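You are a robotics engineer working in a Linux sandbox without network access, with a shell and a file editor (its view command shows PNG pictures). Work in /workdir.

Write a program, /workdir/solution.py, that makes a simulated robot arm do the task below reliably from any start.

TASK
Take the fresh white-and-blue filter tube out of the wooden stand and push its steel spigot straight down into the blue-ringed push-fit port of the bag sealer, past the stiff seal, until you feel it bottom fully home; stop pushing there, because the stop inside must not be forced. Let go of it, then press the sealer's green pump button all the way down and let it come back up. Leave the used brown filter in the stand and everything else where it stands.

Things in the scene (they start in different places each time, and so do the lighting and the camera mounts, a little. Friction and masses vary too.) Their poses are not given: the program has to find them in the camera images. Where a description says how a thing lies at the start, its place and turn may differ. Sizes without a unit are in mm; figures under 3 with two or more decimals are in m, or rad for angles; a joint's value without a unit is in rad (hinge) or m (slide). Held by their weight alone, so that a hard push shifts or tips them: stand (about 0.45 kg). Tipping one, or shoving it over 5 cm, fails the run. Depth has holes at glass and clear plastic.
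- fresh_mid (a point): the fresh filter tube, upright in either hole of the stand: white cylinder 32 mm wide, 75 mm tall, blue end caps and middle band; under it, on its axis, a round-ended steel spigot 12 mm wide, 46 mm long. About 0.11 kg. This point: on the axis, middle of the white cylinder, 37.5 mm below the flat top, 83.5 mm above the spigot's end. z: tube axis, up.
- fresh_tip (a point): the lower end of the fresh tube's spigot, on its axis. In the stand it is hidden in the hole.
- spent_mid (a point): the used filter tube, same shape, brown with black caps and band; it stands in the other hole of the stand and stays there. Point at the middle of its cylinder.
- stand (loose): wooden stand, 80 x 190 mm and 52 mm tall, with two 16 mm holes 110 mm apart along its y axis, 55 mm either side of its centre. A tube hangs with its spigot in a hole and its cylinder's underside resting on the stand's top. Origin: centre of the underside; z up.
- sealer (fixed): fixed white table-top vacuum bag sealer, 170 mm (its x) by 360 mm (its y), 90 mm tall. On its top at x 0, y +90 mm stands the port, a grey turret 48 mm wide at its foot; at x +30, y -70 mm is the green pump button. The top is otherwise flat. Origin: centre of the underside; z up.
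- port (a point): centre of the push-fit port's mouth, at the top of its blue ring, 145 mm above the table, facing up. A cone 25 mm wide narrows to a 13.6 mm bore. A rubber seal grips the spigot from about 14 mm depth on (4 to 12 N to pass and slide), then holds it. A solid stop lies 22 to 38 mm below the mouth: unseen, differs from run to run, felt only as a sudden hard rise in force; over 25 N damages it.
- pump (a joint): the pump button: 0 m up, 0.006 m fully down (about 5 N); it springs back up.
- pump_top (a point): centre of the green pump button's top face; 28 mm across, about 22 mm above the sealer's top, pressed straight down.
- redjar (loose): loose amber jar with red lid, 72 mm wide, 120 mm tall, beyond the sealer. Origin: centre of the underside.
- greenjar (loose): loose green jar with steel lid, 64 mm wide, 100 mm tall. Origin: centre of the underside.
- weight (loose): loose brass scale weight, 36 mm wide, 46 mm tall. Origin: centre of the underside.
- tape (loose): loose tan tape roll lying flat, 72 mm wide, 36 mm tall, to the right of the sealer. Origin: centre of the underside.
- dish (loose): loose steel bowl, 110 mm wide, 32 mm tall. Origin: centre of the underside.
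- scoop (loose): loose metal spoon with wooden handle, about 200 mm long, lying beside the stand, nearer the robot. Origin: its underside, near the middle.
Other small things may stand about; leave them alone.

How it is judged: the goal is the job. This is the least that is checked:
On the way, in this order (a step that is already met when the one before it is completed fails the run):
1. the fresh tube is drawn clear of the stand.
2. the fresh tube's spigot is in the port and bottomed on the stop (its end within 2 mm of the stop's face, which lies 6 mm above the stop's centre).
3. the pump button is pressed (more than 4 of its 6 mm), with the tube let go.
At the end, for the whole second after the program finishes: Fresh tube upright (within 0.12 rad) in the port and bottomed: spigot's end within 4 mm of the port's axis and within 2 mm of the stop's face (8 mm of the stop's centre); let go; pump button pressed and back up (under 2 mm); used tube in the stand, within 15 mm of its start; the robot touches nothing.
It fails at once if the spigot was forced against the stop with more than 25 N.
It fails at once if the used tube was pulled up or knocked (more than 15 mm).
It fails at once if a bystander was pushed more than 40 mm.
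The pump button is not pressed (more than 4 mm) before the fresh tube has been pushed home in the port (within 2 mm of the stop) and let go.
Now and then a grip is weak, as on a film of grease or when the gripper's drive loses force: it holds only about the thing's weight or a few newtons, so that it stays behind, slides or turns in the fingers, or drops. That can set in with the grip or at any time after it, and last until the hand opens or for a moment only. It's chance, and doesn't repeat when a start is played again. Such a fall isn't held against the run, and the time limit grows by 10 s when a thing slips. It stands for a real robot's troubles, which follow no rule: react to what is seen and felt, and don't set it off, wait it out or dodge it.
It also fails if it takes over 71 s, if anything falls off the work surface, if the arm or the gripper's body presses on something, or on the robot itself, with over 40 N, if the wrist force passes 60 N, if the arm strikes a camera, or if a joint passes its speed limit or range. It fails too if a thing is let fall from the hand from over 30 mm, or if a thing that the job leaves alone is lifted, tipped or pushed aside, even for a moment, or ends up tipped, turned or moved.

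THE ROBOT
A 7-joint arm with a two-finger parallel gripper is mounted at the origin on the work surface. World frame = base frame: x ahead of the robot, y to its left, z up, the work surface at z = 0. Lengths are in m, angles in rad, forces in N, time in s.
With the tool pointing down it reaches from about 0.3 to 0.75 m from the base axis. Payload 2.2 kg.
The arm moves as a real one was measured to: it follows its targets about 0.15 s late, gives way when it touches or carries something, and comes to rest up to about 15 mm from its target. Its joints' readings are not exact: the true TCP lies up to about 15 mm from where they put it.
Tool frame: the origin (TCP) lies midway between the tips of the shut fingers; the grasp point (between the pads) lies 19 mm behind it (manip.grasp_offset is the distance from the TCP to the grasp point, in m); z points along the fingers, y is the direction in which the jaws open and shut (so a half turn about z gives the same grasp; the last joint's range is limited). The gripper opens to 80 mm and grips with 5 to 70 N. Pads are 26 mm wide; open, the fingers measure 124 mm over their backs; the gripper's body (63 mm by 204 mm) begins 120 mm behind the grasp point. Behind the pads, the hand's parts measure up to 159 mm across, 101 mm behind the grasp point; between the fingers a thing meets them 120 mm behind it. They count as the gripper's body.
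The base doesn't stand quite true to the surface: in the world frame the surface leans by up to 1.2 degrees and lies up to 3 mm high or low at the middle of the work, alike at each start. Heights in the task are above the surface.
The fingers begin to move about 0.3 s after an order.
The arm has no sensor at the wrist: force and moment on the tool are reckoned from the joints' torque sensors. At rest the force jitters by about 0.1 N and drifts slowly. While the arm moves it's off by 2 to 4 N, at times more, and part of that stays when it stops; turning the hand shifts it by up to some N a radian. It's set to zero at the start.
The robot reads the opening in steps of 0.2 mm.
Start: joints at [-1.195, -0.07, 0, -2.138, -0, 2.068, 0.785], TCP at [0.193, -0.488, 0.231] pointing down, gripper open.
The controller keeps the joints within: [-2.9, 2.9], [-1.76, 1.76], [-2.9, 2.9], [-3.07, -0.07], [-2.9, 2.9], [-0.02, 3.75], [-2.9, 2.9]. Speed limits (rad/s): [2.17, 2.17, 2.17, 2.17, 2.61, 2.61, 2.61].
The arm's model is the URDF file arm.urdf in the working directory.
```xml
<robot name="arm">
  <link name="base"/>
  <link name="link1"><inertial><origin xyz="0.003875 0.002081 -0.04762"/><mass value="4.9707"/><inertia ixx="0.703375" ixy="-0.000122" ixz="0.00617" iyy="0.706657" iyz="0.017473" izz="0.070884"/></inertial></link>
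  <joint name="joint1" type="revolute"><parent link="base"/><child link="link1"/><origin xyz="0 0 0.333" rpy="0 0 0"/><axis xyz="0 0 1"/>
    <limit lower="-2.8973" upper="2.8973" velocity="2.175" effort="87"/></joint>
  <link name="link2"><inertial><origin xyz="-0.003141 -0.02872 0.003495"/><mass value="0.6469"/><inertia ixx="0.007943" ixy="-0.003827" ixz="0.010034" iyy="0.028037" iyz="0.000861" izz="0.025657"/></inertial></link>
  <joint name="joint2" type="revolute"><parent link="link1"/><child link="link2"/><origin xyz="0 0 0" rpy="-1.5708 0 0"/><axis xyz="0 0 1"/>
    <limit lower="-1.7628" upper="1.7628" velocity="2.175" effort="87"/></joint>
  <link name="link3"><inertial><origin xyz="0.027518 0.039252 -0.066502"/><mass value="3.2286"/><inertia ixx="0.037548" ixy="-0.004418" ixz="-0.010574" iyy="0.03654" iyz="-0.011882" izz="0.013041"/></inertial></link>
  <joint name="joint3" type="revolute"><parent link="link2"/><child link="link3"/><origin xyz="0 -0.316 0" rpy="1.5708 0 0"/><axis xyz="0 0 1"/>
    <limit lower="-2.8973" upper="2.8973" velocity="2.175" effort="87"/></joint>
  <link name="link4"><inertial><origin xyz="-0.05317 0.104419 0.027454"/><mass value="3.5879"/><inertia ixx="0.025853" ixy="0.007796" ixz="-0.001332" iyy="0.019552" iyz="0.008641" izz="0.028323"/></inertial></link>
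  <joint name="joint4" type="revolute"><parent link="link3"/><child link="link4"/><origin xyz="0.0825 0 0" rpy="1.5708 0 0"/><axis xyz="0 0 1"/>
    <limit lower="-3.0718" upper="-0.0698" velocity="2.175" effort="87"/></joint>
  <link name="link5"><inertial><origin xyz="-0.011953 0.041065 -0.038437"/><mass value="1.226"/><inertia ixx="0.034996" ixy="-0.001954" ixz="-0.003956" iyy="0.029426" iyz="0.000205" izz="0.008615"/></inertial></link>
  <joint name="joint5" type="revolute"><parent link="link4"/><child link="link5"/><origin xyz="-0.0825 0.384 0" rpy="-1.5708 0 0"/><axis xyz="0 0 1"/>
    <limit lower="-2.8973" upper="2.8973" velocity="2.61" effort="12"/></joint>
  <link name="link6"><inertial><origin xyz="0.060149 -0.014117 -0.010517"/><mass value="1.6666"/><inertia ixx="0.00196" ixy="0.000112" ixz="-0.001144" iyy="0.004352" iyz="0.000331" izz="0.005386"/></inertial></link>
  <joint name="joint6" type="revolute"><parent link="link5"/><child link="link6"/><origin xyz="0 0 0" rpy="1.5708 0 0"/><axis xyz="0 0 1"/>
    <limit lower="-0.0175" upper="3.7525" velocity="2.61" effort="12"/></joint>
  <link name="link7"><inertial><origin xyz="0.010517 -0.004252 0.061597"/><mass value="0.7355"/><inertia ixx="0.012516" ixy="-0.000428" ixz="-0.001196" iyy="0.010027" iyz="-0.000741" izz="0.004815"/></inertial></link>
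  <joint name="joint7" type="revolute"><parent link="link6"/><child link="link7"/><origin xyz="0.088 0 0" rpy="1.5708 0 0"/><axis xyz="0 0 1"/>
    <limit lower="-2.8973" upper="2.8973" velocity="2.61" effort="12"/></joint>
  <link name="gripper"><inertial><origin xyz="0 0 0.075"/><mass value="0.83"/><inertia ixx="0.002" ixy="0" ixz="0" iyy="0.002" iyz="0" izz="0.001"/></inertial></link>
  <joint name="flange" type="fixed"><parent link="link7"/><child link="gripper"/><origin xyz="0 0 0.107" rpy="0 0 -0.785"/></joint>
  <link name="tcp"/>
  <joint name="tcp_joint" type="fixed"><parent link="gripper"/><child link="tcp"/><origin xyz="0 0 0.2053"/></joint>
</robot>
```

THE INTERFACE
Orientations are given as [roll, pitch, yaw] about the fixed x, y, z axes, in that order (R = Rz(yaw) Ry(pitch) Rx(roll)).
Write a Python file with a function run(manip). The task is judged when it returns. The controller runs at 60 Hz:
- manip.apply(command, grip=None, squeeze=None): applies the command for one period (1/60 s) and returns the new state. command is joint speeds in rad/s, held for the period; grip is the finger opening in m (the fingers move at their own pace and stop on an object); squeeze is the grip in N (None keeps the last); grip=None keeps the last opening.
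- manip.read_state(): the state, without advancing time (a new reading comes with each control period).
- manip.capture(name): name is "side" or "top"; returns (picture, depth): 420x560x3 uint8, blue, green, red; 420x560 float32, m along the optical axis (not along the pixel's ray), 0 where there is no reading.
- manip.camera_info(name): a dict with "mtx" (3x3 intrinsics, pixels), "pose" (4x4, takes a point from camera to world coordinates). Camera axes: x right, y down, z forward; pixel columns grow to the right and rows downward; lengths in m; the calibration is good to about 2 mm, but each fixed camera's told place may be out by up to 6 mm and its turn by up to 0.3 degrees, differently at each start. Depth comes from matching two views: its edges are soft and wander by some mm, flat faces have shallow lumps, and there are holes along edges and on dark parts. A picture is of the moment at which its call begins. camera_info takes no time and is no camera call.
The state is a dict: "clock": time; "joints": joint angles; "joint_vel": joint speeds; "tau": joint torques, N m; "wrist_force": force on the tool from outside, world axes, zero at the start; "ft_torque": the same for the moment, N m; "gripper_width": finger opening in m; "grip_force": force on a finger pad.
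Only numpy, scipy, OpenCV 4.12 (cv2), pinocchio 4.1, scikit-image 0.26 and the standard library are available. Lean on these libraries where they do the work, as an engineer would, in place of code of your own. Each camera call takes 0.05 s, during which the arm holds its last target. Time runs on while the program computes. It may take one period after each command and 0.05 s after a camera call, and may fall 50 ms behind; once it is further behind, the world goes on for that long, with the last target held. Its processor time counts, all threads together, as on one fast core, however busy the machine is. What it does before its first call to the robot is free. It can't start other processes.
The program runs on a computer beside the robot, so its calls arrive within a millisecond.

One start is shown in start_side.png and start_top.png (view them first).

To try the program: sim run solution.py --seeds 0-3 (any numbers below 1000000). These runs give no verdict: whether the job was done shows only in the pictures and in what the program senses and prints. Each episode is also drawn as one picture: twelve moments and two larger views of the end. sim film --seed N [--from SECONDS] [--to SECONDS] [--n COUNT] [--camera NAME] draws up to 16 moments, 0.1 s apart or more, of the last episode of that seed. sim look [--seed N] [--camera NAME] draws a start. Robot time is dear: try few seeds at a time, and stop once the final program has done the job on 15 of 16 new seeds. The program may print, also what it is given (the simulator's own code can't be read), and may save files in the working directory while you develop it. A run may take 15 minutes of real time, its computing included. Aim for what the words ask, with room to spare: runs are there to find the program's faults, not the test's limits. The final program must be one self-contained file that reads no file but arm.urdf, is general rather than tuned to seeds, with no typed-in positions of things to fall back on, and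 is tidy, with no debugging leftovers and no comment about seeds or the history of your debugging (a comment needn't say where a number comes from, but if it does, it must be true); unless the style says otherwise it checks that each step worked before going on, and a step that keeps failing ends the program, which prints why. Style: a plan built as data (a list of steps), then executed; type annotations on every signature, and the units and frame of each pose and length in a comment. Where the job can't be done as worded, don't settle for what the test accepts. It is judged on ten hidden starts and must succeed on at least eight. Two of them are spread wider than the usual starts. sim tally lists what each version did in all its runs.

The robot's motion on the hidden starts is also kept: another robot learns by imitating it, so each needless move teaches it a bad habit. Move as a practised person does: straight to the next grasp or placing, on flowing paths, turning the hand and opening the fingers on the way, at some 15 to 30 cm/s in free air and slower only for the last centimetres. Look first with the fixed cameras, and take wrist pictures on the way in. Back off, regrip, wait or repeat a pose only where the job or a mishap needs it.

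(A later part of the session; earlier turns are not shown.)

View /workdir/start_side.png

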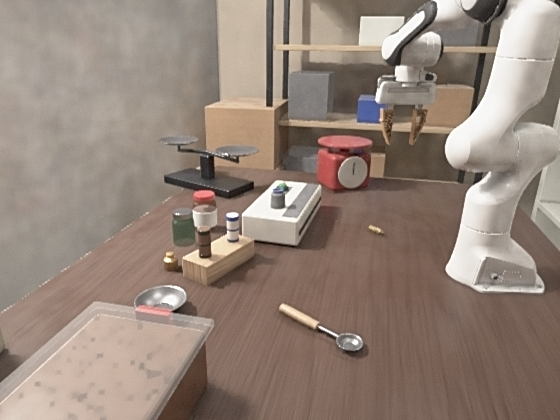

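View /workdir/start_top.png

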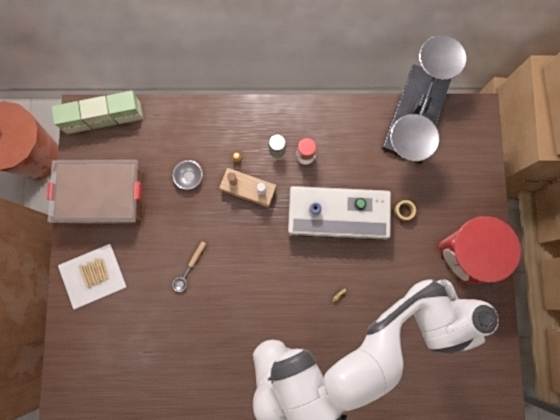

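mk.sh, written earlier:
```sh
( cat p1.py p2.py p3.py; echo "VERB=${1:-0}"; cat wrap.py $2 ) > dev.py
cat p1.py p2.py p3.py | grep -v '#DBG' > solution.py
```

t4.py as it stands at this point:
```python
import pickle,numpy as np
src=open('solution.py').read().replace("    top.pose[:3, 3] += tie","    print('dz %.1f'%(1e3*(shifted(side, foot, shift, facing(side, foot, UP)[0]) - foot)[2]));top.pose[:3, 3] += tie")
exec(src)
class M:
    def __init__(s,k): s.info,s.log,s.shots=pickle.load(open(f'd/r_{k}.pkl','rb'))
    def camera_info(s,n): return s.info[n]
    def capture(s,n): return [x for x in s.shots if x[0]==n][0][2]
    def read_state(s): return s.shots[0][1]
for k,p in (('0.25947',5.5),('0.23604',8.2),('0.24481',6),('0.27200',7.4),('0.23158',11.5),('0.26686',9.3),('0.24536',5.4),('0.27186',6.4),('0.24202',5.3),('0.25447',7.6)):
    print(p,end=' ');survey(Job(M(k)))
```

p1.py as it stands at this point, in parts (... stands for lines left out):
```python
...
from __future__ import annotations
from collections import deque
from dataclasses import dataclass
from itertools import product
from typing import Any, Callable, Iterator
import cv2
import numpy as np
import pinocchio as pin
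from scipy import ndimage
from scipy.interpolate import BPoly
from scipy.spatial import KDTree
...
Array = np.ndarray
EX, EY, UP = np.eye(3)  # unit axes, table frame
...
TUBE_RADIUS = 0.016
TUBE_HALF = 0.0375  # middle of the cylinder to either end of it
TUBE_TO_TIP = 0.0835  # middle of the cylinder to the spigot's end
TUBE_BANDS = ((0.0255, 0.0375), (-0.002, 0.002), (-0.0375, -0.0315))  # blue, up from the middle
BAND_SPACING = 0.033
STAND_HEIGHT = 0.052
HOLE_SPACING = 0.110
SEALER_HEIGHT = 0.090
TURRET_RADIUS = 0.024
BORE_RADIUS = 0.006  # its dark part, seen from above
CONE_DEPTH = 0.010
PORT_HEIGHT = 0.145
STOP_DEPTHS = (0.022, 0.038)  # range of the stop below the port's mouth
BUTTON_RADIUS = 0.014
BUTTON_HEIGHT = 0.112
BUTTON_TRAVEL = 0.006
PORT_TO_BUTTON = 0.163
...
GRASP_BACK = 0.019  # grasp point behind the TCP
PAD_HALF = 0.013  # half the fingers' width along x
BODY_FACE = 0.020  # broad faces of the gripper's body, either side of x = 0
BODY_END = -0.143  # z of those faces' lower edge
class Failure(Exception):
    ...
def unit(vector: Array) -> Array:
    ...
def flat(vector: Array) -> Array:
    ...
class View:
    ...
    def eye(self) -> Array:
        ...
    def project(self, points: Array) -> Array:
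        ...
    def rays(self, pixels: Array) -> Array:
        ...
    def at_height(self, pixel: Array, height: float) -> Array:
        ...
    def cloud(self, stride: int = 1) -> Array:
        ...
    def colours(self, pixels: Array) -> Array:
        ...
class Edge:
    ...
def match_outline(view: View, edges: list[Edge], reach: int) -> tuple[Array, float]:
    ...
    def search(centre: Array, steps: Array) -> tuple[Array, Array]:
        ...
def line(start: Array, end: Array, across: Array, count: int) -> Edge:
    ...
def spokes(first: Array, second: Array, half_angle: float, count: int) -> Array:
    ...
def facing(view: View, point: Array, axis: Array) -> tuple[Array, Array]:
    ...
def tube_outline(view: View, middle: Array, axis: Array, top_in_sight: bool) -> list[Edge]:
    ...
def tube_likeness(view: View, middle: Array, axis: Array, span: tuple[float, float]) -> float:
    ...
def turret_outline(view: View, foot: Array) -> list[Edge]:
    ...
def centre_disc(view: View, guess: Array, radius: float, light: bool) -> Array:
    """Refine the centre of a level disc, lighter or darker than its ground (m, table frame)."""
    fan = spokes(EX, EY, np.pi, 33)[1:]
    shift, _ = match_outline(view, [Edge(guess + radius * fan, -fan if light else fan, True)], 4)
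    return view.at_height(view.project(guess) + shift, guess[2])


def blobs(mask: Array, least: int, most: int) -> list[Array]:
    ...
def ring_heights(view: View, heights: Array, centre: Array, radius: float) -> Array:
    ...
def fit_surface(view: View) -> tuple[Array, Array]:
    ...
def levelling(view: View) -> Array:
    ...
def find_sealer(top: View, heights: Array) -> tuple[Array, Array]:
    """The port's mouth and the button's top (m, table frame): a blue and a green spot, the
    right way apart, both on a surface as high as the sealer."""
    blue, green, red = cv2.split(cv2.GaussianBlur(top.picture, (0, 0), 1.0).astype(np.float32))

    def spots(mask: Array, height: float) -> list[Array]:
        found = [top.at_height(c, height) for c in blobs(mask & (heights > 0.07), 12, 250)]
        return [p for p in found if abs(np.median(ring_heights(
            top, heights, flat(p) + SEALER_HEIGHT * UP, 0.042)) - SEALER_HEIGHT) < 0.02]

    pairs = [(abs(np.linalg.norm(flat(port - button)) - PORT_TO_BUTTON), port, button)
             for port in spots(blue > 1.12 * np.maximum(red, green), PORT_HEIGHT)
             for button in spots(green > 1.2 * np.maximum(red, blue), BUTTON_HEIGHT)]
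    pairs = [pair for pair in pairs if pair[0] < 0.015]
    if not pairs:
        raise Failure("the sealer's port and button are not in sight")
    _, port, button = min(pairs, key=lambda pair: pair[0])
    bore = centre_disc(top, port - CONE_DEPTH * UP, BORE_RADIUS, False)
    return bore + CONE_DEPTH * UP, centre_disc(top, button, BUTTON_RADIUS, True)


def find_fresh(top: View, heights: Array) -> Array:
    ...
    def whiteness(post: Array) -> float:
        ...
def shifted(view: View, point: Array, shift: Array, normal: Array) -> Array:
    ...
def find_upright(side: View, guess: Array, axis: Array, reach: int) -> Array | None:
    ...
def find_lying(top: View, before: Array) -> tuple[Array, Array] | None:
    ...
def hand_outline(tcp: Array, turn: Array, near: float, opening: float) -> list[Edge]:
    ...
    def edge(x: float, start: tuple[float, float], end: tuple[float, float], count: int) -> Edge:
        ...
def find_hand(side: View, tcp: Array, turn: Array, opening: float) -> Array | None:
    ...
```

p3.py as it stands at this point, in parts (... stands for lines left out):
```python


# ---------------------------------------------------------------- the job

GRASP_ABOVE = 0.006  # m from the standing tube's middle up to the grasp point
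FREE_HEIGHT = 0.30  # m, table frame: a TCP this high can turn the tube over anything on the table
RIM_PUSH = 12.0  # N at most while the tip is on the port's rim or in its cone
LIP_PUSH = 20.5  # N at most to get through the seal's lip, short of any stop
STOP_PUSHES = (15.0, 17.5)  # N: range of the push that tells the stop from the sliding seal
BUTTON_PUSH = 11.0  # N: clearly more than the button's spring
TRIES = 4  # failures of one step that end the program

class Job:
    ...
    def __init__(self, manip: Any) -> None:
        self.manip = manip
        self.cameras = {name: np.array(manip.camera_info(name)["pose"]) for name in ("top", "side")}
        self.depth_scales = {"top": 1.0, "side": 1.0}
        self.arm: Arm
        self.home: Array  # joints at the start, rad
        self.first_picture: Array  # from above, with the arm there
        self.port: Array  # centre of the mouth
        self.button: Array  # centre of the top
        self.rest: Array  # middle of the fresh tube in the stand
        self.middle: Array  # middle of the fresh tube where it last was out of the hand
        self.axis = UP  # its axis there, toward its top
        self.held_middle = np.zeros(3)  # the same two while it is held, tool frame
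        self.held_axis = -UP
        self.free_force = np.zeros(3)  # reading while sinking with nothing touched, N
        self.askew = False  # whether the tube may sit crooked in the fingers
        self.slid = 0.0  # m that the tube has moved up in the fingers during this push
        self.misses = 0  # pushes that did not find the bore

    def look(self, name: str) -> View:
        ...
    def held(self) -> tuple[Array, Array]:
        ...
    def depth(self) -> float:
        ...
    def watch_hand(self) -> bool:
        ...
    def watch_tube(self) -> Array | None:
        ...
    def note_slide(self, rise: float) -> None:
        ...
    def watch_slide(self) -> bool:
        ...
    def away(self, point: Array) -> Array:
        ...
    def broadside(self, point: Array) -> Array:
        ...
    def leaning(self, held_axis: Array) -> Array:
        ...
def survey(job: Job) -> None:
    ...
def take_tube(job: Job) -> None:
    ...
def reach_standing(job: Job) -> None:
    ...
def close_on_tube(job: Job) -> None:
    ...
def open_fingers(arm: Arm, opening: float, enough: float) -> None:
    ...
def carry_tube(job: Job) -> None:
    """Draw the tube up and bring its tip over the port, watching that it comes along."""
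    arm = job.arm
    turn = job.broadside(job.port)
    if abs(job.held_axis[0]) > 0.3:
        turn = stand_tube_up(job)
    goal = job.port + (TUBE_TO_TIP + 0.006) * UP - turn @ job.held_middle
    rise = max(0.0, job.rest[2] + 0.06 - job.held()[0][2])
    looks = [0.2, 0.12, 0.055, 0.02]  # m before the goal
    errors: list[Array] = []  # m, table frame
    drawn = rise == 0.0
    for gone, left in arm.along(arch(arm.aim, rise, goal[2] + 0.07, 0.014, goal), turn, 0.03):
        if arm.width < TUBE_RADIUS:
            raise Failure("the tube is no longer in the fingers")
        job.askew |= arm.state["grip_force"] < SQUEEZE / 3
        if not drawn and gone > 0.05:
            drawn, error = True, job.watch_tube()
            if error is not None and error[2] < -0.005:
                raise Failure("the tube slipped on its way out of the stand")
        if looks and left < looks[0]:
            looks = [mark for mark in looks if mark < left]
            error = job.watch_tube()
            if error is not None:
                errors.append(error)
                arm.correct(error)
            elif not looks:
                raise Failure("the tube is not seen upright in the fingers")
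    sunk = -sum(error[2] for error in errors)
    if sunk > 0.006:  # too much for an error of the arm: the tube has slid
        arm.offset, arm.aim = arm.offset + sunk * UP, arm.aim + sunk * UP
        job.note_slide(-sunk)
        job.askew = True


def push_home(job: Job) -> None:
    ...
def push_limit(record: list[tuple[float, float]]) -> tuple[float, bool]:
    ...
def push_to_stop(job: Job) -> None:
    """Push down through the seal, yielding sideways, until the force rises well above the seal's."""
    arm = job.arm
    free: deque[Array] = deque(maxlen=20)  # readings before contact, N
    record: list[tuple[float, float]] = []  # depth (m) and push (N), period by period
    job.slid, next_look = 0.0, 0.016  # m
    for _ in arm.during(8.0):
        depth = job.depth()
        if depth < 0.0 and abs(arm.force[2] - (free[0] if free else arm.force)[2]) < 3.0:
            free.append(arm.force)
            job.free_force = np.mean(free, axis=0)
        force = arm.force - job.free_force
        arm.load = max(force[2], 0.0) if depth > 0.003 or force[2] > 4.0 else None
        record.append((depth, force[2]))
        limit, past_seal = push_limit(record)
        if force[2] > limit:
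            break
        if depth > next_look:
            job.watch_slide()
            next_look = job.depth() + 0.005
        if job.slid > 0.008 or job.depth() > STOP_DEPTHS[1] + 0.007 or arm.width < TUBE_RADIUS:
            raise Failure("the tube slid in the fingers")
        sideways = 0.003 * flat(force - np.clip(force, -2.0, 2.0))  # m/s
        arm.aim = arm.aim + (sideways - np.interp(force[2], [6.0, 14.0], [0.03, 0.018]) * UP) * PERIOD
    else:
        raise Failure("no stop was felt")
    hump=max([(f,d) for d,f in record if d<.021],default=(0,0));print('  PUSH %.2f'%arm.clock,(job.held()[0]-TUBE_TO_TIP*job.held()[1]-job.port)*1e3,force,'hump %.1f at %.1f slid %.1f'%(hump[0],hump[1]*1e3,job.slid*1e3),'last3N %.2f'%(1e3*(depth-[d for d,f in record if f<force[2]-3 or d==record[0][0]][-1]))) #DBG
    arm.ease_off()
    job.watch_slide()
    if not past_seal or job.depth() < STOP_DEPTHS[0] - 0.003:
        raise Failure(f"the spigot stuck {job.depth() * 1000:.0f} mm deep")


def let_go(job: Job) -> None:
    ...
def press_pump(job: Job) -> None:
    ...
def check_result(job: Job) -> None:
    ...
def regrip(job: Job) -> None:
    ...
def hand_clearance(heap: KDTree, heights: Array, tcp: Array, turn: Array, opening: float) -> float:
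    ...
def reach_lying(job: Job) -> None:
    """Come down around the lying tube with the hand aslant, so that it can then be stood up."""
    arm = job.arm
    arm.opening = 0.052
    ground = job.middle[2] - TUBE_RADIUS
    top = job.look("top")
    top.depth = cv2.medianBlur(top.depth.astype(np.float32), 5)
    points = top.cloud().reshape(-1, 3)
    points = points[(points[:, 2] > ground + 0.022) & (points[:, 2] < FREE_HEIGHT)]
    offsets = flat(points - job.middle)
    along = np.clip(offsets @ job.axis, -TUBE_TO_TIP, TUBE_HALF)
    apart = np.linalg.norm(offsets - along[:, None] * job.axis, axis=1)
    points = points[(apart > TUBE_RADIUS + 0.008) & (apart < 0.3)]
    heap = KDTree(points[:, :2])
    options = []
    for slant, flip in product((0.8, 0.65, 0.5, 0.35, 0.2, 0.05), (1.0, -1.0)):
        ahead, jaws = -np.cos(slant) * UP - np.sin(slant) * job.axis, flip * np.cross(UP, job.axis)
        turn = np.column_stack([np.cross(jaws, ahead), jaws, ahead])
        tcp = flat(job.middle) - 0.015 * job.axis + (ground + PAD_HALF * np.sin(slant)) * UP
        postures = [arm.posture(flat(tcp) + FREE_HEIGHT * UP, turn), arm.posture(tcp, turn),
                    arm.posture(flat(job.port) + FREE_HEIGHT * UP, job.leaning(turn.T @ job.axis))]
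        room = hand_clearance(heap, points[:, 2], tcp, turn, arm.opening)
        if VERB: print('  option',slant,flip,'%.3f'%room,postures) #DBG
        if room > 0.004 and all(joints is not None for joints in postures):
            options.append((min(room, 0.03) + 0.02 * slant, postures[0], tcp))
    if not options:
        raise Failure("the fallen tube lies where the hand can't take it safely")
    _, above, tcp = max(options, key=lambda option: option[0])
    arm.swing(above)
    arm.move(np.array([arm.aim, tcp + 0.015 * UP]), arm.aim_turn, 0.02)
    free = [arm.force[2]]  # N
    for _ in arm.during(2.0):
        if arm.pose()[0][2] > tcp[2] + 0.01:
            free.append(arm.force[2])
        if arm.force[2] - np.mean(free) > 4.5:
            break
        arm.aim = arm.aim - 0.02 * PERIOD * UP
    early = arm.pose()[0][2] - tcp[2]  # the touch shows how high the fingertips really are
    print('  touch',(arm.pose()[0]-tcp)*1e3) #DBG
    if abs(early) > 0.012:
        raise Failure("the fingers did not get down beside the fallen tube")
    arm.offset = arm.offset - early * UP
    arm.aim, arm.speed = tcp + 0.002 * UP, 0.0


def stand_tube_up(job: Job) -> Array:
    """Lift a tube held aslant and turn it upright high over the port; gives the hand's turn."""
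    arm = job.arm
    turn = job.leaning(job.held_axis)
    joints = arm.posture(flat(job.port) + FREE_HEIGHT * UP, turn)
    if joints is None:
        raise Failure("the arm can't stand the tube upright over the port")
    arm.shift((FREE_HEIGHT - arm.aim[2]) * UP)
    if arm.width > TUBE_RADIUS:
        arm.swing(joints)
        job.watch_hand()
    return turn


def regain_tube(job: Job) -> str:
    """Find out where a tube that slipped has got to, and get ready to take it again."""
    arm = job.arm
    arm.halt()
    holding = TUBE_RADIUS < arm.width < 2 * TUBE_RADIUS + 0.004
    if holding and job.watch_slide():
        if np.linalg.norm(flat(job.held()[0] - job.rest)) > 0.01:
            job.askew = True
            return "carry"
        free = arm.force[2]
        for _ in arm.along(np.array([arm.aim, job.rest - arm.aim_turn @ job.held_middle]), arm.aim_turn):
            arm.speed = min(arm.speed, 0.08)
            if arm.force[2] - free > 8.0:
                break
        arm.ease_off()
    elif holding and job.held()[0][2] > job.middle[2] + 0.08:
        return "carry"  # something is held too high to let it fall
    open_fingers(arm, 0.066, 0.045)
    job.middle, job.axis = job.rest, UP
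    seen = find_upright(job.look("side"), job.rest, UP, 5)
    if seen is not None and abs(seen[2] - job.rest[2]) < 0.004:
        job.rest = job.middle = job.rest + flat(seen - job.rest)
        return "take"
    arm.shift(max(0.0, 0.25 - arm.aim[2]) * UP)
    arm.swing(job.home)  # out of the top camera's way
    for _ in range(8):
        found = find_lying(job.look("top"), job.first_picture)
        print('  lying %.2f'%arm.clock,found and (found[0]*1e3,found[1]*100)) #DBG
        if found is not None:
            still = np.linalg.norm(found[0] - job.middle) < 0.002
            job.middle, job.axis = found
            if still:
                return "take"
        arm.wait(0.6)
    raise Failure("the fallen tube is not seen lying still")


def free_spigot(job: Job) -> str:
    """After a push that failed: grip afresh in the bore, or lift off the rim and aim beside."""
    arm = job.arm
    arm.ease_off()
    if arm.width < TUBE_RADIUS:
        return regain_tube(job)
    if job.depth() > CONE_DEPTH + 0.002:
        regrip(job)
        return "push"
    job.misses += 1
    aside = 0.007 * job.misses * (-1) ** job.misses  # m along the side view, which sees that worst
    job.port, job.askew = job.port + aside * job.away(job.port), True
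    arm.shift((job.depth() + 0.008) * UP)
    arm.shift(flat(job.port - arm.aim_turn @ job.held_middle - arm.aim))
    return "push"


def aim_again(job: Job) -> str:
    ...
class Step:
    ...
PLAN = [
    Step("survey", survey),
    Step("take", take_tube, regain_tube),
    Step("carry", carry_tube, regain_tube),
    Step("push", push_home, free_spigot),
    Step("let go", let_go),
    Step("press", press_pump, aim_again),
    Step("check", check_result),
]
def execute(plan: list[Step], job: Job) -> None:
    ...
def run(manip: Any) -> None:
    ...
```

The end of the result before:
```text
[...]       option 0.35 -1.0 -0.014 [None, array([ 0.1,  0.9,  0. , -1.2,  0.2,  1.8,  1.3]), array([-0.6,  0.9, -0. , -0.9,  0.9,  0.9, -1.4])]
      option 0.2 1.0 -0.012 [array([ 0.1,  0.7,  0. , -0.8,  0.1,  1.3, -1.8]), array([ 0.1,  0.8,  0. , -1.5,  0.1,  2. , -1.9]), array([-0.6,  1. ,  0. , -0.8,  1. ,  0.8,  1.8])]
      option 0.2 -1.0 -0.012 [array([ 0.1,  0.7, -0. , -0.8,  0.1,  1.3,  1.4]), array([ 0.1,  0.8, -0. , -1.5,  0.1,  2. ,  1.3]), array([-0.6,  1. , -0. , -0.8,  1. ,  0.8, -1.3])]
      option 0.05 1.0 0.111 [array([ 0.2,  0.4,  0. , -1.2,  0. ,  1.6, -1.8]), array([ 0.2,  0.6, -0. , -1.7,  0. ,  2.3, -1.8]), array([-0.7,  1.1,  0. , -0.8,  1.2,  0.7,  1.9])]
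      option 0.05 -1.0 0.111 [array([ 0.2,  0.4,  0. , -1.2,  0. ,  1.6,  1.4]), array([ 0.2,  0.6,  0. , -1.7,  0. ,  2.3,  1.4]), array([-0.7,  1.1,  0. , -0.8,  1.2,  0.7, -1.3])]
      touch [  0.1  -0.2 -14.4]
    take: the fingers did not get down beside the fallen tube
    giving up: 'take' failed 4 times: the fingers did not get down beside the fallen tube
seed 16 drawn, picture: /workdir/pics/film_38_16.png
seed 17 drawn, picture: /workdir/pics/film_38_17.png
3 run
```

```bash
cd /workdir; cat > v6.py <<'E'
import pickle,cv2,numpy as np,glob
exec(open('solution.py').read())
t=[]
for k in('0.24242','0.24588','0.27286'):
    info,log,shots=pickle.load(open(f'd/r_{k}.pkl','rb'));im=[s for s in shots if s[0]=='top'][-1][2][0]
    t.append(cv2.resize(im[120:280,180:400],None,fx=3,fy=3,interpolation=2))
cv2.imwrite('a.png',np.hstack(t))
for f in sorted(glob.glob('d/r_*')):
    info,log,shots=pickle.load(open(f,'rb'));top=View(*shots[0][2],info['top']['mtx'],info['top']['pose']);P=top.cloud()
    m=(abs(P[...,0]-.55)<.1)&(P[...,1]<.05)&(P[...,1]>-.35)&(P[...,2]>.07)
    b,g,r=cv2.split(cv2.GaussianBlur(top.picture,(0,0),1.).astype('f4'));w=np.array([np.median(c[m]) for c in(b,g,r)])
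    print(f,w,'%.2f %.2f'%((b/np.maximum(r,g))[m].max(),(g/np.maximum(r,b))[m].max()),end=' ');b,g,r=b/w[0],g/w[1],r/w[2];print('| %.2f %.2f'%((b/np.maximum(r,g))[m].max(),(g/np.maximum(r,b))[m].max()))
E
python3 v6.py
```

View /workdir/a.png

```text
d/r_0.23158.pkl [203. 205. 214.] 1.38 1.38 | 1.39 1.37
d/r_0.23495.pkl [190.  202.5 207. ] 1.36 1.40 | 1.45 1.31
d/r_0.23604.pkl [176. 183. 193.] 1.48 1.37 | 1.53 1.32
d/r_0.24202.pkl [176. 189. 197.] 1.58 1.42 | 1.70 1.32
d/r_0.24242.pkl [200. 205. 218.] 1.17 1.21 | 1.23 1.23
d/r_0.24481.pkl [195. 200. 206.] 1.40 1.43 | 1.43 1.39
d/r_0.24536.pkl [182. 190. 203.] 1.21 1.44 | 1.32 1.38
d/r_0.24588.pkl [206. 211. 220.] 1.40 1.36 | 1.43 1.32
d/r_0.24643.pkl [185. 189. 200.] 1.35 1.43 | 1.41 1.40
d/r_0.25224.pkl [191.5 198.  208. ] 1.43 1.42 | 1.48 1.38
d/r_0.25447.pkl [206. 213. 221.] 1.43 1.38 | 1.48 1.33
d/r_0.25947.pkl [175. 182. 191.] 1.31 1.45 | 1.36 1.39
d/r_0.26608.pkl [203. 206. 215.] 1.34 1.33 | 1.36 1.31
d/r_0.26686.pkl [185. 198. 207.] 1.27 1.42 | 1.36 1.33
d/r_0.26930.pkl [184. 187. 196.] 1.20 1.36 | 1.27 1.34
d/r_0.27186.pkl [191. 196. 207.] 1.27 1.37 | 1.34 1.33
d/r_0.27200.pkl [174. 180. 190.] 1.17 1.32 | 1.26 1.31
d/r_0.27286.pkl [182. 191. 200.] 1.20 1.41 | 1.26 1.34
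```

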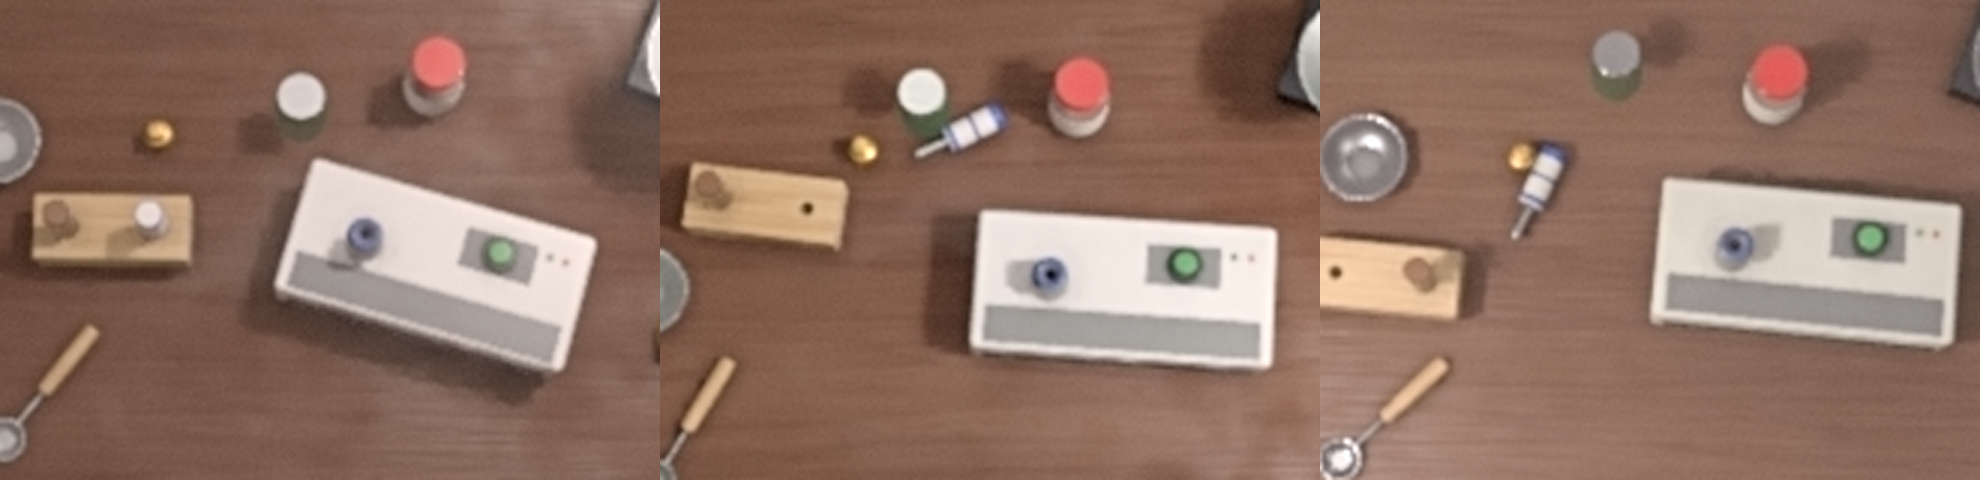

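```bash
cd /workdir; python3 - <<'E'
s=open('p1.py').read()
a=s.index("    blue, green, red = cv2.split(cv2.GaussianBlur");b=s.index("    bore = centre_disc")
s=s[:a]+'''    blue, green, red = cv2.split(np.log(top.picture.astype(np.float32) + 10.0))
    raised = np.abs(heights - BUTTON_HEIGHT) < 0.05

    def spots(tint: Array, height: float) -> list[tuple[float, Array]]:
        """Strength and place (m, table frame) of each spot more tinted than its surroundings."""
        excess = cv2.GaussianBlur(tint, (0, 0), 2.5) - cv2.blur(tint, (21, 21))
        excess *= cv2.blur(raised.astype(np.float32), (25, 25)) > 0.8
        rows, cols = np.nonzero((excess > 0.03) & (excess == cv2.dilate(excess, np.ones((15, 15)))))
        return [(excess[r, c], top.at_height(np.array([c, r]), height)) for r, c in zip(rows, cols)]

    pairs = [(bluish * greenish, port, button) for (bluish, port), (greenish, button) in product(
        spots(blue - (red + green) / 2, PORT_HEIGHT), spots(green - (red + blue) / 2, BUTTON_HEIGHT))
        if abs(np.linalg.norm(flat(port - button)) - PORT_TO_BUTTON) < 0.015]
    if not pairs:
        raise Failure("the sealer's port and button are not in sight")
    _, port, button = max(pairs, key=lambda pair: pair[0])
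'''+s[b:]
s=s.replace("both on a surface as high as","both amid a broad surface as high as").replace("True)], 4)","True)], 3)")
open('p1.py','w').write(s)
s=open('p3.py').read()
s=s.replace("    errors: list[Array] = []  # m, table frame\n","").replace("errors.append(error)","job.steered = job.steered + error").replace("sunk = -sum(error[2] for error in errors)","sunk, job.steered = -job.steered[2], np.zeros(3)")
s=s.replace("        self.askew = False","        self.steered = np.zeros(3)  # TCP corrections taken from the tube in this carry, m\n        self.askew = False",1)
s=s.replace("    arm.halt()\n","    arm.relabel(-job.steered)\n    job.steered = np.zeros(3)\n    arm.halt()\n")
s=s.replace("arm.offset, arm.aim = arm.offset + sunk * UP, arm.aim + sunk * UP","arm.relabel(sunk * UP)").replace("arm.offset = arm.offset - early * UP","arm.relabel(-early * UP)")
s=s.replace("arm.posture(flat(tcp) + FREE_HEIGHT * UP, turn)","arm.posture(tcp + LIFT * UP, turn)").replace("arm.shift((FREE_HEIGHT - arm.aim[2]) * UP)","arm.shift(max(0.0, job.middle[2] + LIFT - job.held()[0][2]) * UP)")
s=s.replace("FREE_HEIGHT = 0.30  # m, table frame: a TCP this high can turn the tube over anything on the table","LIFT = 0.21  # m straight down to a fallen tube, and straight up with it\nFREE_HEIGHT = 0.29  # m, table frame: the TCP's height when that tube comes upright over the port")
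s=s.replace("if VERB: print('  option'","if VERB>1: print('  option'")
open('p3.py','w').write(s)
s=open('p2.py').read()
s=s.replace('''    def tick(''','''    def relabel(self, error: Array) -> None:
        """Take in such an error (m, table frame) and leave the hand where it is."""
        self.offset, self.aim = self.offset + error, self.aim + error

    def tick(''')
open('p2.py','w').write(s)
E
sh mk.sh 0; cat > sv.py <<'E'

def run(manip):
    j=Job(_W(manip));survey(j);print('d %.1f'%(1e3*np.linalg.norm(flat(j.port-j.button))))
E
cat dev.py sv.py > dev2.py; sim run dev2.py --seeds 15,20-59 | grep -v -e peaks -e printed | tr -d '\n' | sed 's/seed/\nseed/g' | tr -s ' '
sh mk.sh 0 inj.py; echo "MODE='drop';ARG=.12" >> dev.py;  sim run dev.py --seeds 11,12,13
```

```text

seed 15: ran (1.45 s, 0.05 s of it while the program computed) scene [599.9 209.4 89.5] [576.7 -49.4 145. ] [-0.7 -3.2 0. ] [-1.5 -0.4 0. ] 1.0029 d 162.3
seed 20: ran (1.4 s) scene [532.1 205.5 89.5] [527. -82. 145.] [6.9 4.4 0. ] [0.8 0.2 0. ] 1.0076 d 162.0
seed 21: ran (1.45 s, 0.05 s of it while the program computed) scene [384. 258.9 89.5] [579.6 -66.6 145. ] [-12. -6.4 0. ] [-2. -0.5 0. ] 1.0054 d 162.7
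seed 22: ran (1.45 s, 0.05 s of it while the program computed) scene [616.9 212. 89.5] [ 519.8 -103.1 145. ] [-2.5 0.8 0. ] [1.3 0.3 0. ] 1.0028 d 161.9
seed 23: ran (1.45 s, 0.05 s of it while the program computed) scene [407.3 196.7 89.5] [577.7 -67.9 145. ] [0.3 2.5 0. ] [0.4 0.1 0. ] 1.0006 d 162.1
seed 24: ran (1.4 s) scene [518.4 300.7 89.5] [583.6 -49.8 145. ] [ 10. -13.3 0. ] [-1.8 -0.5 0. ] 0.9951 d 162.7
seed 25: ran (1.46 s, 0.06 s of it while the program computed) scene [639.6 162.9 89.5] [ 516. -116. 145.] [3.5 4.9 0. ] [-1.3 -0.2 0. ] 0.9962 d 161.0
seed 26: ran (1.4 s) scene [560.7 245.3 89.5] [530. -94.5 145. ] [7.6 1.5 0. ] [4.9 1. 0. ] 1.0044 d 162.4
seed 27: ran (1.45 s, 0.05 s of it while the program computed) scene [448.5 200. 89.5] [559.4 -87.1 145. ] [-9.7 11.4 0. ] [-2.6 -0.7 0. ] 1.0006 d 161.9
seed 28: ran (1.4 s) scene [607.3 309.6 89.5] [593.1 -45. 145. ] [ 3.9 -6.7 0. ] [-3.8 -1.1 0. ] 1.0105 d 162.5
seed 29: ran (1.45 s, 0.05 s of it while the program computed) scene [495.2 127.6 89.5] [514.1 -73.5 145. ] [1. 0.2 0. ] [-2.4 -0.5 0. ] 0.9983 d 162.1
seed 30: ran (1.45 s, 0.05 s of it while the program computed) scene [487.4 266.3 89.5] [521.8 -87.1 145. ] [13.6 -4.2 0. ] [-1. -0.2 0. ] 0.9997 d 160.8
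seed 31: ran (1.45 s, 0.05 s of it while the program computed) scene [461.7 278.8 89.5] [ 571.6 -117.2 145. ] [-13. -5.9 0. ] [1.8 0.5 0. ] 1.0036 d 161.8
seed 32: ran (1.45 s, 0.05 s of it while the program computed) scene [616.1 276. 89.5] [525.9 -73. 145. ] [ 6.7 -15.8 0. ] [-1.5 -0.3 0. ] 0.9982 d 162.8
seed 33: ran (1.4 s) scene [447.7 226.6 89.5] [545.3 -69.6 145. ] [-1.8 -0.2 0. ] [0.5 0.1 0. ] 1.0055 d 162.9
seed 34: ran (1.4 s) scene [544.5 406.2 89.5] [487.1 -41.9 145. ] [-4. 5.7 0. ] [-2.5 -0.4 0. ] 1.0003 d 161.9
seed 35: ran (1.4 s) scene [472.4 187.3 89.5] [500.8 -78.3 145. ] [-3.3 1.5 0. ] [-0.4 -0.1 -0. ] 1.0030 d 162.2
seed 36: ran (1.47 s, 0.07 s of it while the program computed) scene [501.2 148.8 89.5] [518.7 -85.7 145. ] [3. 1.6 0. ] [-1.5 -0.3 0. ] 1.0014 d 162.2
seed 37: ran (1.4 s) scene [438. 386.9 89.5] [553.2 -35.2 145. ] [ 1. -2.9 0. ] [-0.2 -0. 0. ] 1.0029 d 162.3
seed 38: ran (1.4 s) scene [478.5 191.1 89.5] [528.8 -94.1 145. ] [-6. 0.9 0. ] [-2.8 -0.6 0. ] 0.9959 d 161.2
seed 39: ran (1.46 s, 0.06 s of it while the program computed) scene [576. 187.7 89.5] [553.7 -70.7 145. ] [2.6 5.9 0. ] [-2.1 -0.5 0. ] 1.0010 d 161.8
seed 40: ran (1.4 s) scene [411.3 99.5 89.5] [579.5 -59.4 145. ] [ 9.9 5.5 -0. ] [-0.4 -0.1 0. ] 0.9930 d 162.0
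seed 41: ran (1.45 s, 0.05 s of it while the program computed) scene [480. 262.7 89.5] [558.2 -57. 145. ] [ 5.4 -11.8 0. ] [-1.6 -0.4 0. ] 1.0009 d 162.3
seed 42: ran (1.45 s, 0.05 s of it while the program computed) scene [598.1 221.6 89.5] [554. -75.8 145. ] [-0.6 9.6 0. ] [-0.8 -0.2 0. ] 1.0036 d 161.5
seed 43: ran (1.46 s, 0.06 s of it while the program computed) scene [440.5 179.1 89.5] [ 529. -117.4 145. ] [-0.5 -2.3 0. ] [-2.1 -0.4 0. ] 1.0033 d 162.6
seed 44: ran (1.45 s, 0.05 s of it while the program computed) LOW likeness 0.74 scene [646.6 127.8 89.5] [585.7 -74.9 145. ] [-2.8 -7.6 0. ] [-1.1 -0.3 0. ] 0.9979 d 162.9
seed 45: ran (1.45 s, 0.05 s of it while the program computed) scene [488.5 173.6 89.5] [530.5 -71.4 145. ] [-6.1 8.3 0. ] [0.4 0.1 0. ] 0.9983 d 162.6
seed 46: ran (1.45 s, 0.05 s of it while the program computed) scene [489.6 215.2 89.5] [ 570.2 -110.8 145. ] [0.7 4.2 0. ] [1.1 0.3 0. ] 0.9977 d 161.0
seed 47: ran (1.46 s, 0.06 s of it while the program computed) scene [663.8 203.1 89.5] [574. -46.1 145. ] [-16.5 -1.2 -0. ] [1.2 0.3 0. ] 1.0001 d 163.3
seed 48: ran (1.45 s, 0.05 s of it while the program computed) scene [497.4 337.2 89.5] [521.1 -54.3 145. ] [-6.8 17.9 0. ] [1.3 0.3 0. ] 1.0018 d 162.0
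seed 49: ran (1.45 s, 0.05 s of it while the program computed) scene [491. 287.7 89.5] [521.4 -68.3 145. ] [-0.6 -2.2 0. ] [-1.1 -0.2 0. ] 1.0026 d 162.2
seed 50: ran (1.46 s, 0.06 s of it while the program computed) scene [498.9 385.4 89.5] [538. -50.8 145. ] [6.8 6.8 0. ] [0.6 0.1 0. ] 1.0036 d 160.5
seed 51: ran (1.46 s, 0.06 s of it while the program computed) scene [418.8 370.3 89.5] [588.7 -95.7 145. ] [ -4.2 -11.5 0. ] [2.7 0.7 0. ] 1.0021 d 163.1
seed 52: ran (1.4 s) scene [447.6 245.2 89.5] [560. -33.2 145. ] [1.1 7.1 0. ] [-0.3 -0.1 0. ] 1.0030 d 160.3
seed 53: ran (1.45 s, 0.05 s of it while the program computed) scene [540. 320.7 89.5] [476.7 -63. 145. ] [2.2 1.6 0. ] [-2.3 -0.4 0. ] 1.0000 d 160.0
seed 54: ran (1.45 s, 0.05 s of it while the program computed) scene [484.3 296.6 89.5] [507.7 -77.9 145. ] [-8.8 1.2 0. ] [-2. -0.4 0. ] 0.9993 d 163.2
seed 55: ran (1.4 s) scene [478.8 314.5 89.5] [583.3 -34.6 145. ] [10.5 5. 0. ] [2.7 0.7 0. ] 1.0021 d 162.6
seed 56: ran (1.4 s) scene [508.7 204.7 89.5] [ 543.6 -121.2 145. ] [-7.5 3.4 0. ] [0.9 0.2 0. ] 1.0056 d 163.0
seed 57: ran (1.45 s, 0.05 s of it while the program computed) scene [580.7 202.1 89.5] [566.8 -78.5 145. ] [-2.2 -2.6 -0. ] [1.8 0.5 0. ] 1.0019 d 161.9
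seed 58: ran (1.4 s) scene [471.2 375.2 89.5] [543.1 -37.8 145. ] [-1.1 5. 0. ] [2.8 0.7 0. ] 0.9977 d 162.9
seed 59: ran (1.4 s) scene [525.3 254.6 89.5] [550.3 -45.6 145. ] [-2.3 4.9 0. ] [-1.6 -0.4 0. ] 0.9998 d 162.241 runseed 11: ran (29.16 s, 0.92 s of it while the program computed)
  peaks (forces smoothed over 0.04 s; joint_speed as a share of its limit): {'wrist_N': 8.7, 'joint_speed': 0.48}
  printed:
    key 0.24202
      scene [433.8 370.4  89.5] [542.4 -78.4 145. ] [13.8  0.1  0. ] [1.3 0.3 0. ] 0.9989
      grip 4.60 [ -0.7  -0.  -11.5] [    2.4     0.  -1000. ] [ 1.7 -1.1  1.6] 29.3 49.9
      INJECT 5.50
      LOW likeness 0.70
      tube 6.17 False 38.8 0.0
    carry: the tube is no longer in the fingers
      LOW likeness 0.70
      lying 11.02 (array([542.3, 101.2,  16. ]), array([ 58.8, -80.9,   0. ]))
      lying 11.67 (array([542.9, 101.2,  16. ]), array([ 58.8, -80.9,   0. ]))
      touch [ 0.1 -0.2 -1.4]
      grip 18.44 [-10.7   0.  -15.6] [-939.1   -0.  -343.8] [3.2 0.8 3.3] 28.8 50.9
      hand 23.53 [ 13.2 -18.    0.9]
    push: the tube slid in the fingers
    giving up: the fingers closed to 0 mm, not on the tube
seed 12: ran (32.27 s, 0.79 s of it while the program computed)
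  peaks (forces smoothed over 0.04 s; joint_speed as a share of its limit): {'wrist_N': 10.42, 'joint_speed': 0.48}
  printed:
    key 0.25447
      scene [532.6 430.   89.5] [542.8 -34.3 145. ] [-1.2 -2.8  0. ] [3.8 0.9 0. ] 1.0003
      grip 4.88 [ -0.4  -0.  -11.4] [    2.4     0.  -1000. ] [-3.4  0.4  0.8] 29.3 49.9
      INJECT 5.78
      LOW likeness 0.70
      tube 6.45 False 37.8 0.0
    carry: the tube is no longer in the fingers
      LOW likeness 0.70
      lying 11.52 (array([594.8, 145.8,  16. ]), array([ 58.8, -80.9,   0. ]))
      lying 12.13 (array([594.8, 145.7,  16. ]), array([ 58.8, -80.9,   0. ]))
      touch [ 0.3  0.1 -5.1]
      grip 19.33 [-11.1  -0.  -15.7] [-938.8   -0.  -344.6] [1.5 2.8 5.1] 28.8 50.7
      hand 24.33 [11.3 -9.3 -3.8]
      tube 24.34 [-0.2 -0.   5.6] 28.8 50.0
      PUSH 26.16 [-0.2  1.5 -3. ] [ 0.8  2.  12.1] hump 12.1 at 3.0 slid 0.0 last3N 0.29
    push: the spigot stuck 3 mm deep
    push: the tube slid in the fingers
    giving up: the fingers closed to 0 mm, not on the tube
seed 13: ran (33.96 s, 0.89 s of it while the program computed)
  peaks (forces smoothed over 0.04 s; joint_speed as a share of its limit): {'wrist_N': 15.5, 'joint_speed': 0.8}
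  printed:
    key 0.26930
      scene [454.5 259.8  89.5] [536.3 -57.  145. ] [-7.8 -4.7  0. ] [-0.1 -0.   0. ] 0.9979
      grip 4.27 [ -0.8  -0.  -11.3] [    2.6     0.  -1000. ] [2.6 1.9 3.7] 29.3 49.9
      INJECT 5.12
      LOW likeness 0.70
      tube 5.67 False 39.9 0.0
      LOW likeness 0.70
      tube 5.88 False 32.3 0.0
    carry: the tube is no longer in the fingers
      LOW likeness 0.70
      lying 10.83 (array([434.8, 173.9,  16. ]), array([-80.9, -58.8,  -0. ]))
      lying 11.44 (array([434.7, 174. ,  16. ]), array([-80.9, -58.8,  -0. ]))
      touch [-1.   0.5 -1.4]
      grip 18.55 [ -5.1   0.  -13.4] [-800.2   -0.  -599.7] [ 3.1 -3.8 -0.8] 29.4 48.7
      hand 22.22 [ 6.7  3.5 -7.1]
      PUSH 25.38 [  4.8   2.2 -32.8] [ 1.9  0.6 15.3] hump 12.5 at 17.2 slid 0.0 last3N 0.17
      grip 26.68 [ -5.3  -0.  -13.3] [-799.3   -0.  -600.9] [ 1.1 -2.7  2.7] 29.0 49.7
      PUSH 27.72 [  3.6   1.7 -33.1] [-0.2  1.5 17.7] hump 0.0 at 0.0 slid 0.2 last3N 0.15
      hand 29.95 [-0.9 -3.4  1.8]
      PRESS [-0.1  1.  -8.4] 11.0 travel 7.6
      final [-0.8 -0.2 -0.1]
    done: the tube is home and the pump button has been pressed
seed 11 drawn, picture: /workdir/pics/film_82_11.png
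seed 12 drawn, picture: /workdir/pics/film_82_12.png
seed 13 drawn, picture: /workdir/pics/film_82_13.png
3 run
```

```bash
cd /workdir; python3 - <<'E'
s=open('p3.py').read()
s=s.replace("        arm.swing(joints)\n        job.watch_hand()\n","        arm.swing(joints)\n        job.look('top');job.look('side') #DBG\n")
s=s.replace('''        if job.slid > 0.008 or job.depth() > STOP_DEPTHS[1] + 0.007 or arm.width < TUBE_RADIUS:
            raise Failure("the tube slid in the fingers")
''','''        if job.slid > 0.008 or arm.width < TUBE_RADIUS:
            raise Failure("the tube slid in the fingers")
        if job.depth() > STOP_DEPTHS[1] + 0.008:
            raise Failure("the spigot went deeper than any stop")
''')
s=s.replace("    if job.depth() > CONE_DEPTH + 0.002:\n","    job.watch_slide()\n    if CONE_DEPTH + 0.002 < job.depth() < STOP_DEPTHS[1] + 0.006:\n")
open('p3.py','w').write(s)
E
sh mk.sh 0 inj.py; echo "MODE='drop';ARG=.12" >> dev.py;  sim run dev.py --seeds 11,12
python3 - <<'E'
import pickle,cv2,numpy as np
t=[]
for k in('0.24202','0.25447'):
    info,log,shots=pickle.load(open(f'd/r_{k}.pkl','rb'));i=[i for i,s in enumerate(shots) if s[0]=='top' and s[1]['gripper_width']<.035][0]
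    t.append(np.hstack([cv2.resize(shots[i][2][0][165:255,260:380],None,fx=7,fy=7,interpolation=2),cv2.resize(shots[i+1][2][0][100:226,190:358],None,fx=5,fy=5,interpolation=2)]))
cv2.imwrite('a.png',np.vstack(t))
E
```

View /workdir/a.png

```text
seed 11: ran (36.56 s, 1.09 s of it while the program computed)
  peaks (forces smoothed over 0.04 s; joint_speed as a share of its limit): {'wrist_N': 16.41, 'joint_speed': 0.48}
  printed:
    key 0.24202
      scene [433.8 370.4  89.5] [542.4 -78.4 145. ] [13.8  0.1  0. ] [1.3 0.3 0. ] 0.9989
      grip 4.60 [ -0.7  -0.  -11.5] [    2.4     0.  -1000. ] [ 1.7 -1.1  1.6] 29.3 49.9
      INJECT 5.50
      LOW likeness 0.70
      tube 6.17 False 38.8 0.0
    carry: the tube is no longer in the fingers
      LOW likeness 0.70
      lying 11.02 (array([542.3, 101.2,  16. ]), array([ 58.8, -80.9,   0. ]))
      lying 11.73 (array([543. , 101.2,  16. ]), array([ 58.8, -80.9,   0. ]))
      touch [ 0.1 -0.3 -1.4]
      grip 18.49 [-10.6   0.  -15.5] [-939.2   -0.  -343.5] [2.5 0.9 3.3] 28.8 50.9
      tube 23.62 [9.7 2.1 4.2] 28.8 50.0
      PUSH 27.29 [  1.9  -3.5 -37.6] [ 1.3 -1.3 15.2] hump 15.2 at 14.8 slid -2.3 last3N 0.32
      grip 28.69 [-10.2   0.  -16.2] [-940.1   -0.  -341. ] [-2.6 -1.8 -0.5] 28.8 50.0
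      PUSH 30.02 [  2.8  -4.1 -37.6] [-1.7  0.7 17.6] hump 0.0 at 0.0 slid 0.5 last3N 0.22
      hand 32.59 [ -2.4  -0.3 -10.5]
      PRESS [ 0.1  0.9 -7.2] 11.2 travel 7.5
      final [-0.6 -0.1 -0.6]
    done: the tube is home and the pump button has been pressed
seed 12: ran (37.1 s, 0.82 s of it while the program computed)
  peaks (forces smoothed over 0.04 s; joint_speed as a share of its limit): {'wrist_N': 18.92, 'joint_speed': 0.48}
  printed:
    key 0.25447
      scene [532.6 430.   89.5] [542.8 -34.3 145. ] [-1.2 -2.8  0. ] [3.8 0.9 0. ] 1.0003
      grip 4.88 [ -0.4  -0.  -11.4] [    2.4     0.  -1000. ] [-3.4  0.4  0.8] 29.3 49.9
      INJECT 5.78
      LOW likeness 0.70
      tube 6.45 False 37.8 0.0
    carry: the tube is no longer in the fingers
      LOW likeness 0.70
      lying 11.52 (array([594.8, 145.8,  16. ]), array([ 58.8, -80.9,   0. ]))
      lying 12.13 (array([594.8, 145.7,  16. ]), array([ 58.8, -80.9,   0. ]))
      touch [ 0.3  0.1 -5.1]
      grip 19.32 [-11.   -0.  -15.7] [-938.9   -0.  -344.3] [1.4 2.8 5.2] 28.8 50.7
      tube 24.37 [8.8 2.2 4.3] 28.8 50.0
      PUSH 27.68 [  1.4   0.5 -26.8] [ 0.1 -0.3 17.8] hump 18.3 at 15.7 slid 0.6 last3N 1.18
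      grip 28.97 [-11.6  -0.  -16.8] [-939.2    0.  -343.3] [-0.4  0.7  1.7] 28.8 50.0
      PUSH 30.40 [  1.6   0.4 -27.8] [-1.7 -0.2 17.7] hump 0.0 at 0.0 slid -0.3 last3N 0.23
      hand 32.98 [-1.9  0.5 -6.9]
      PRESS [-0.1  1.2 -7.7] 11.2 travel 7.4
      final [-0.7 -0.2  0.5]
    done: the tube is home and the pump button has been pressed
seed 11 drawn, picture: /workdir/pics/film_84_11.png
seed 12 drawn, picture: /workdir/pics/film_84_12.png
2 run
```

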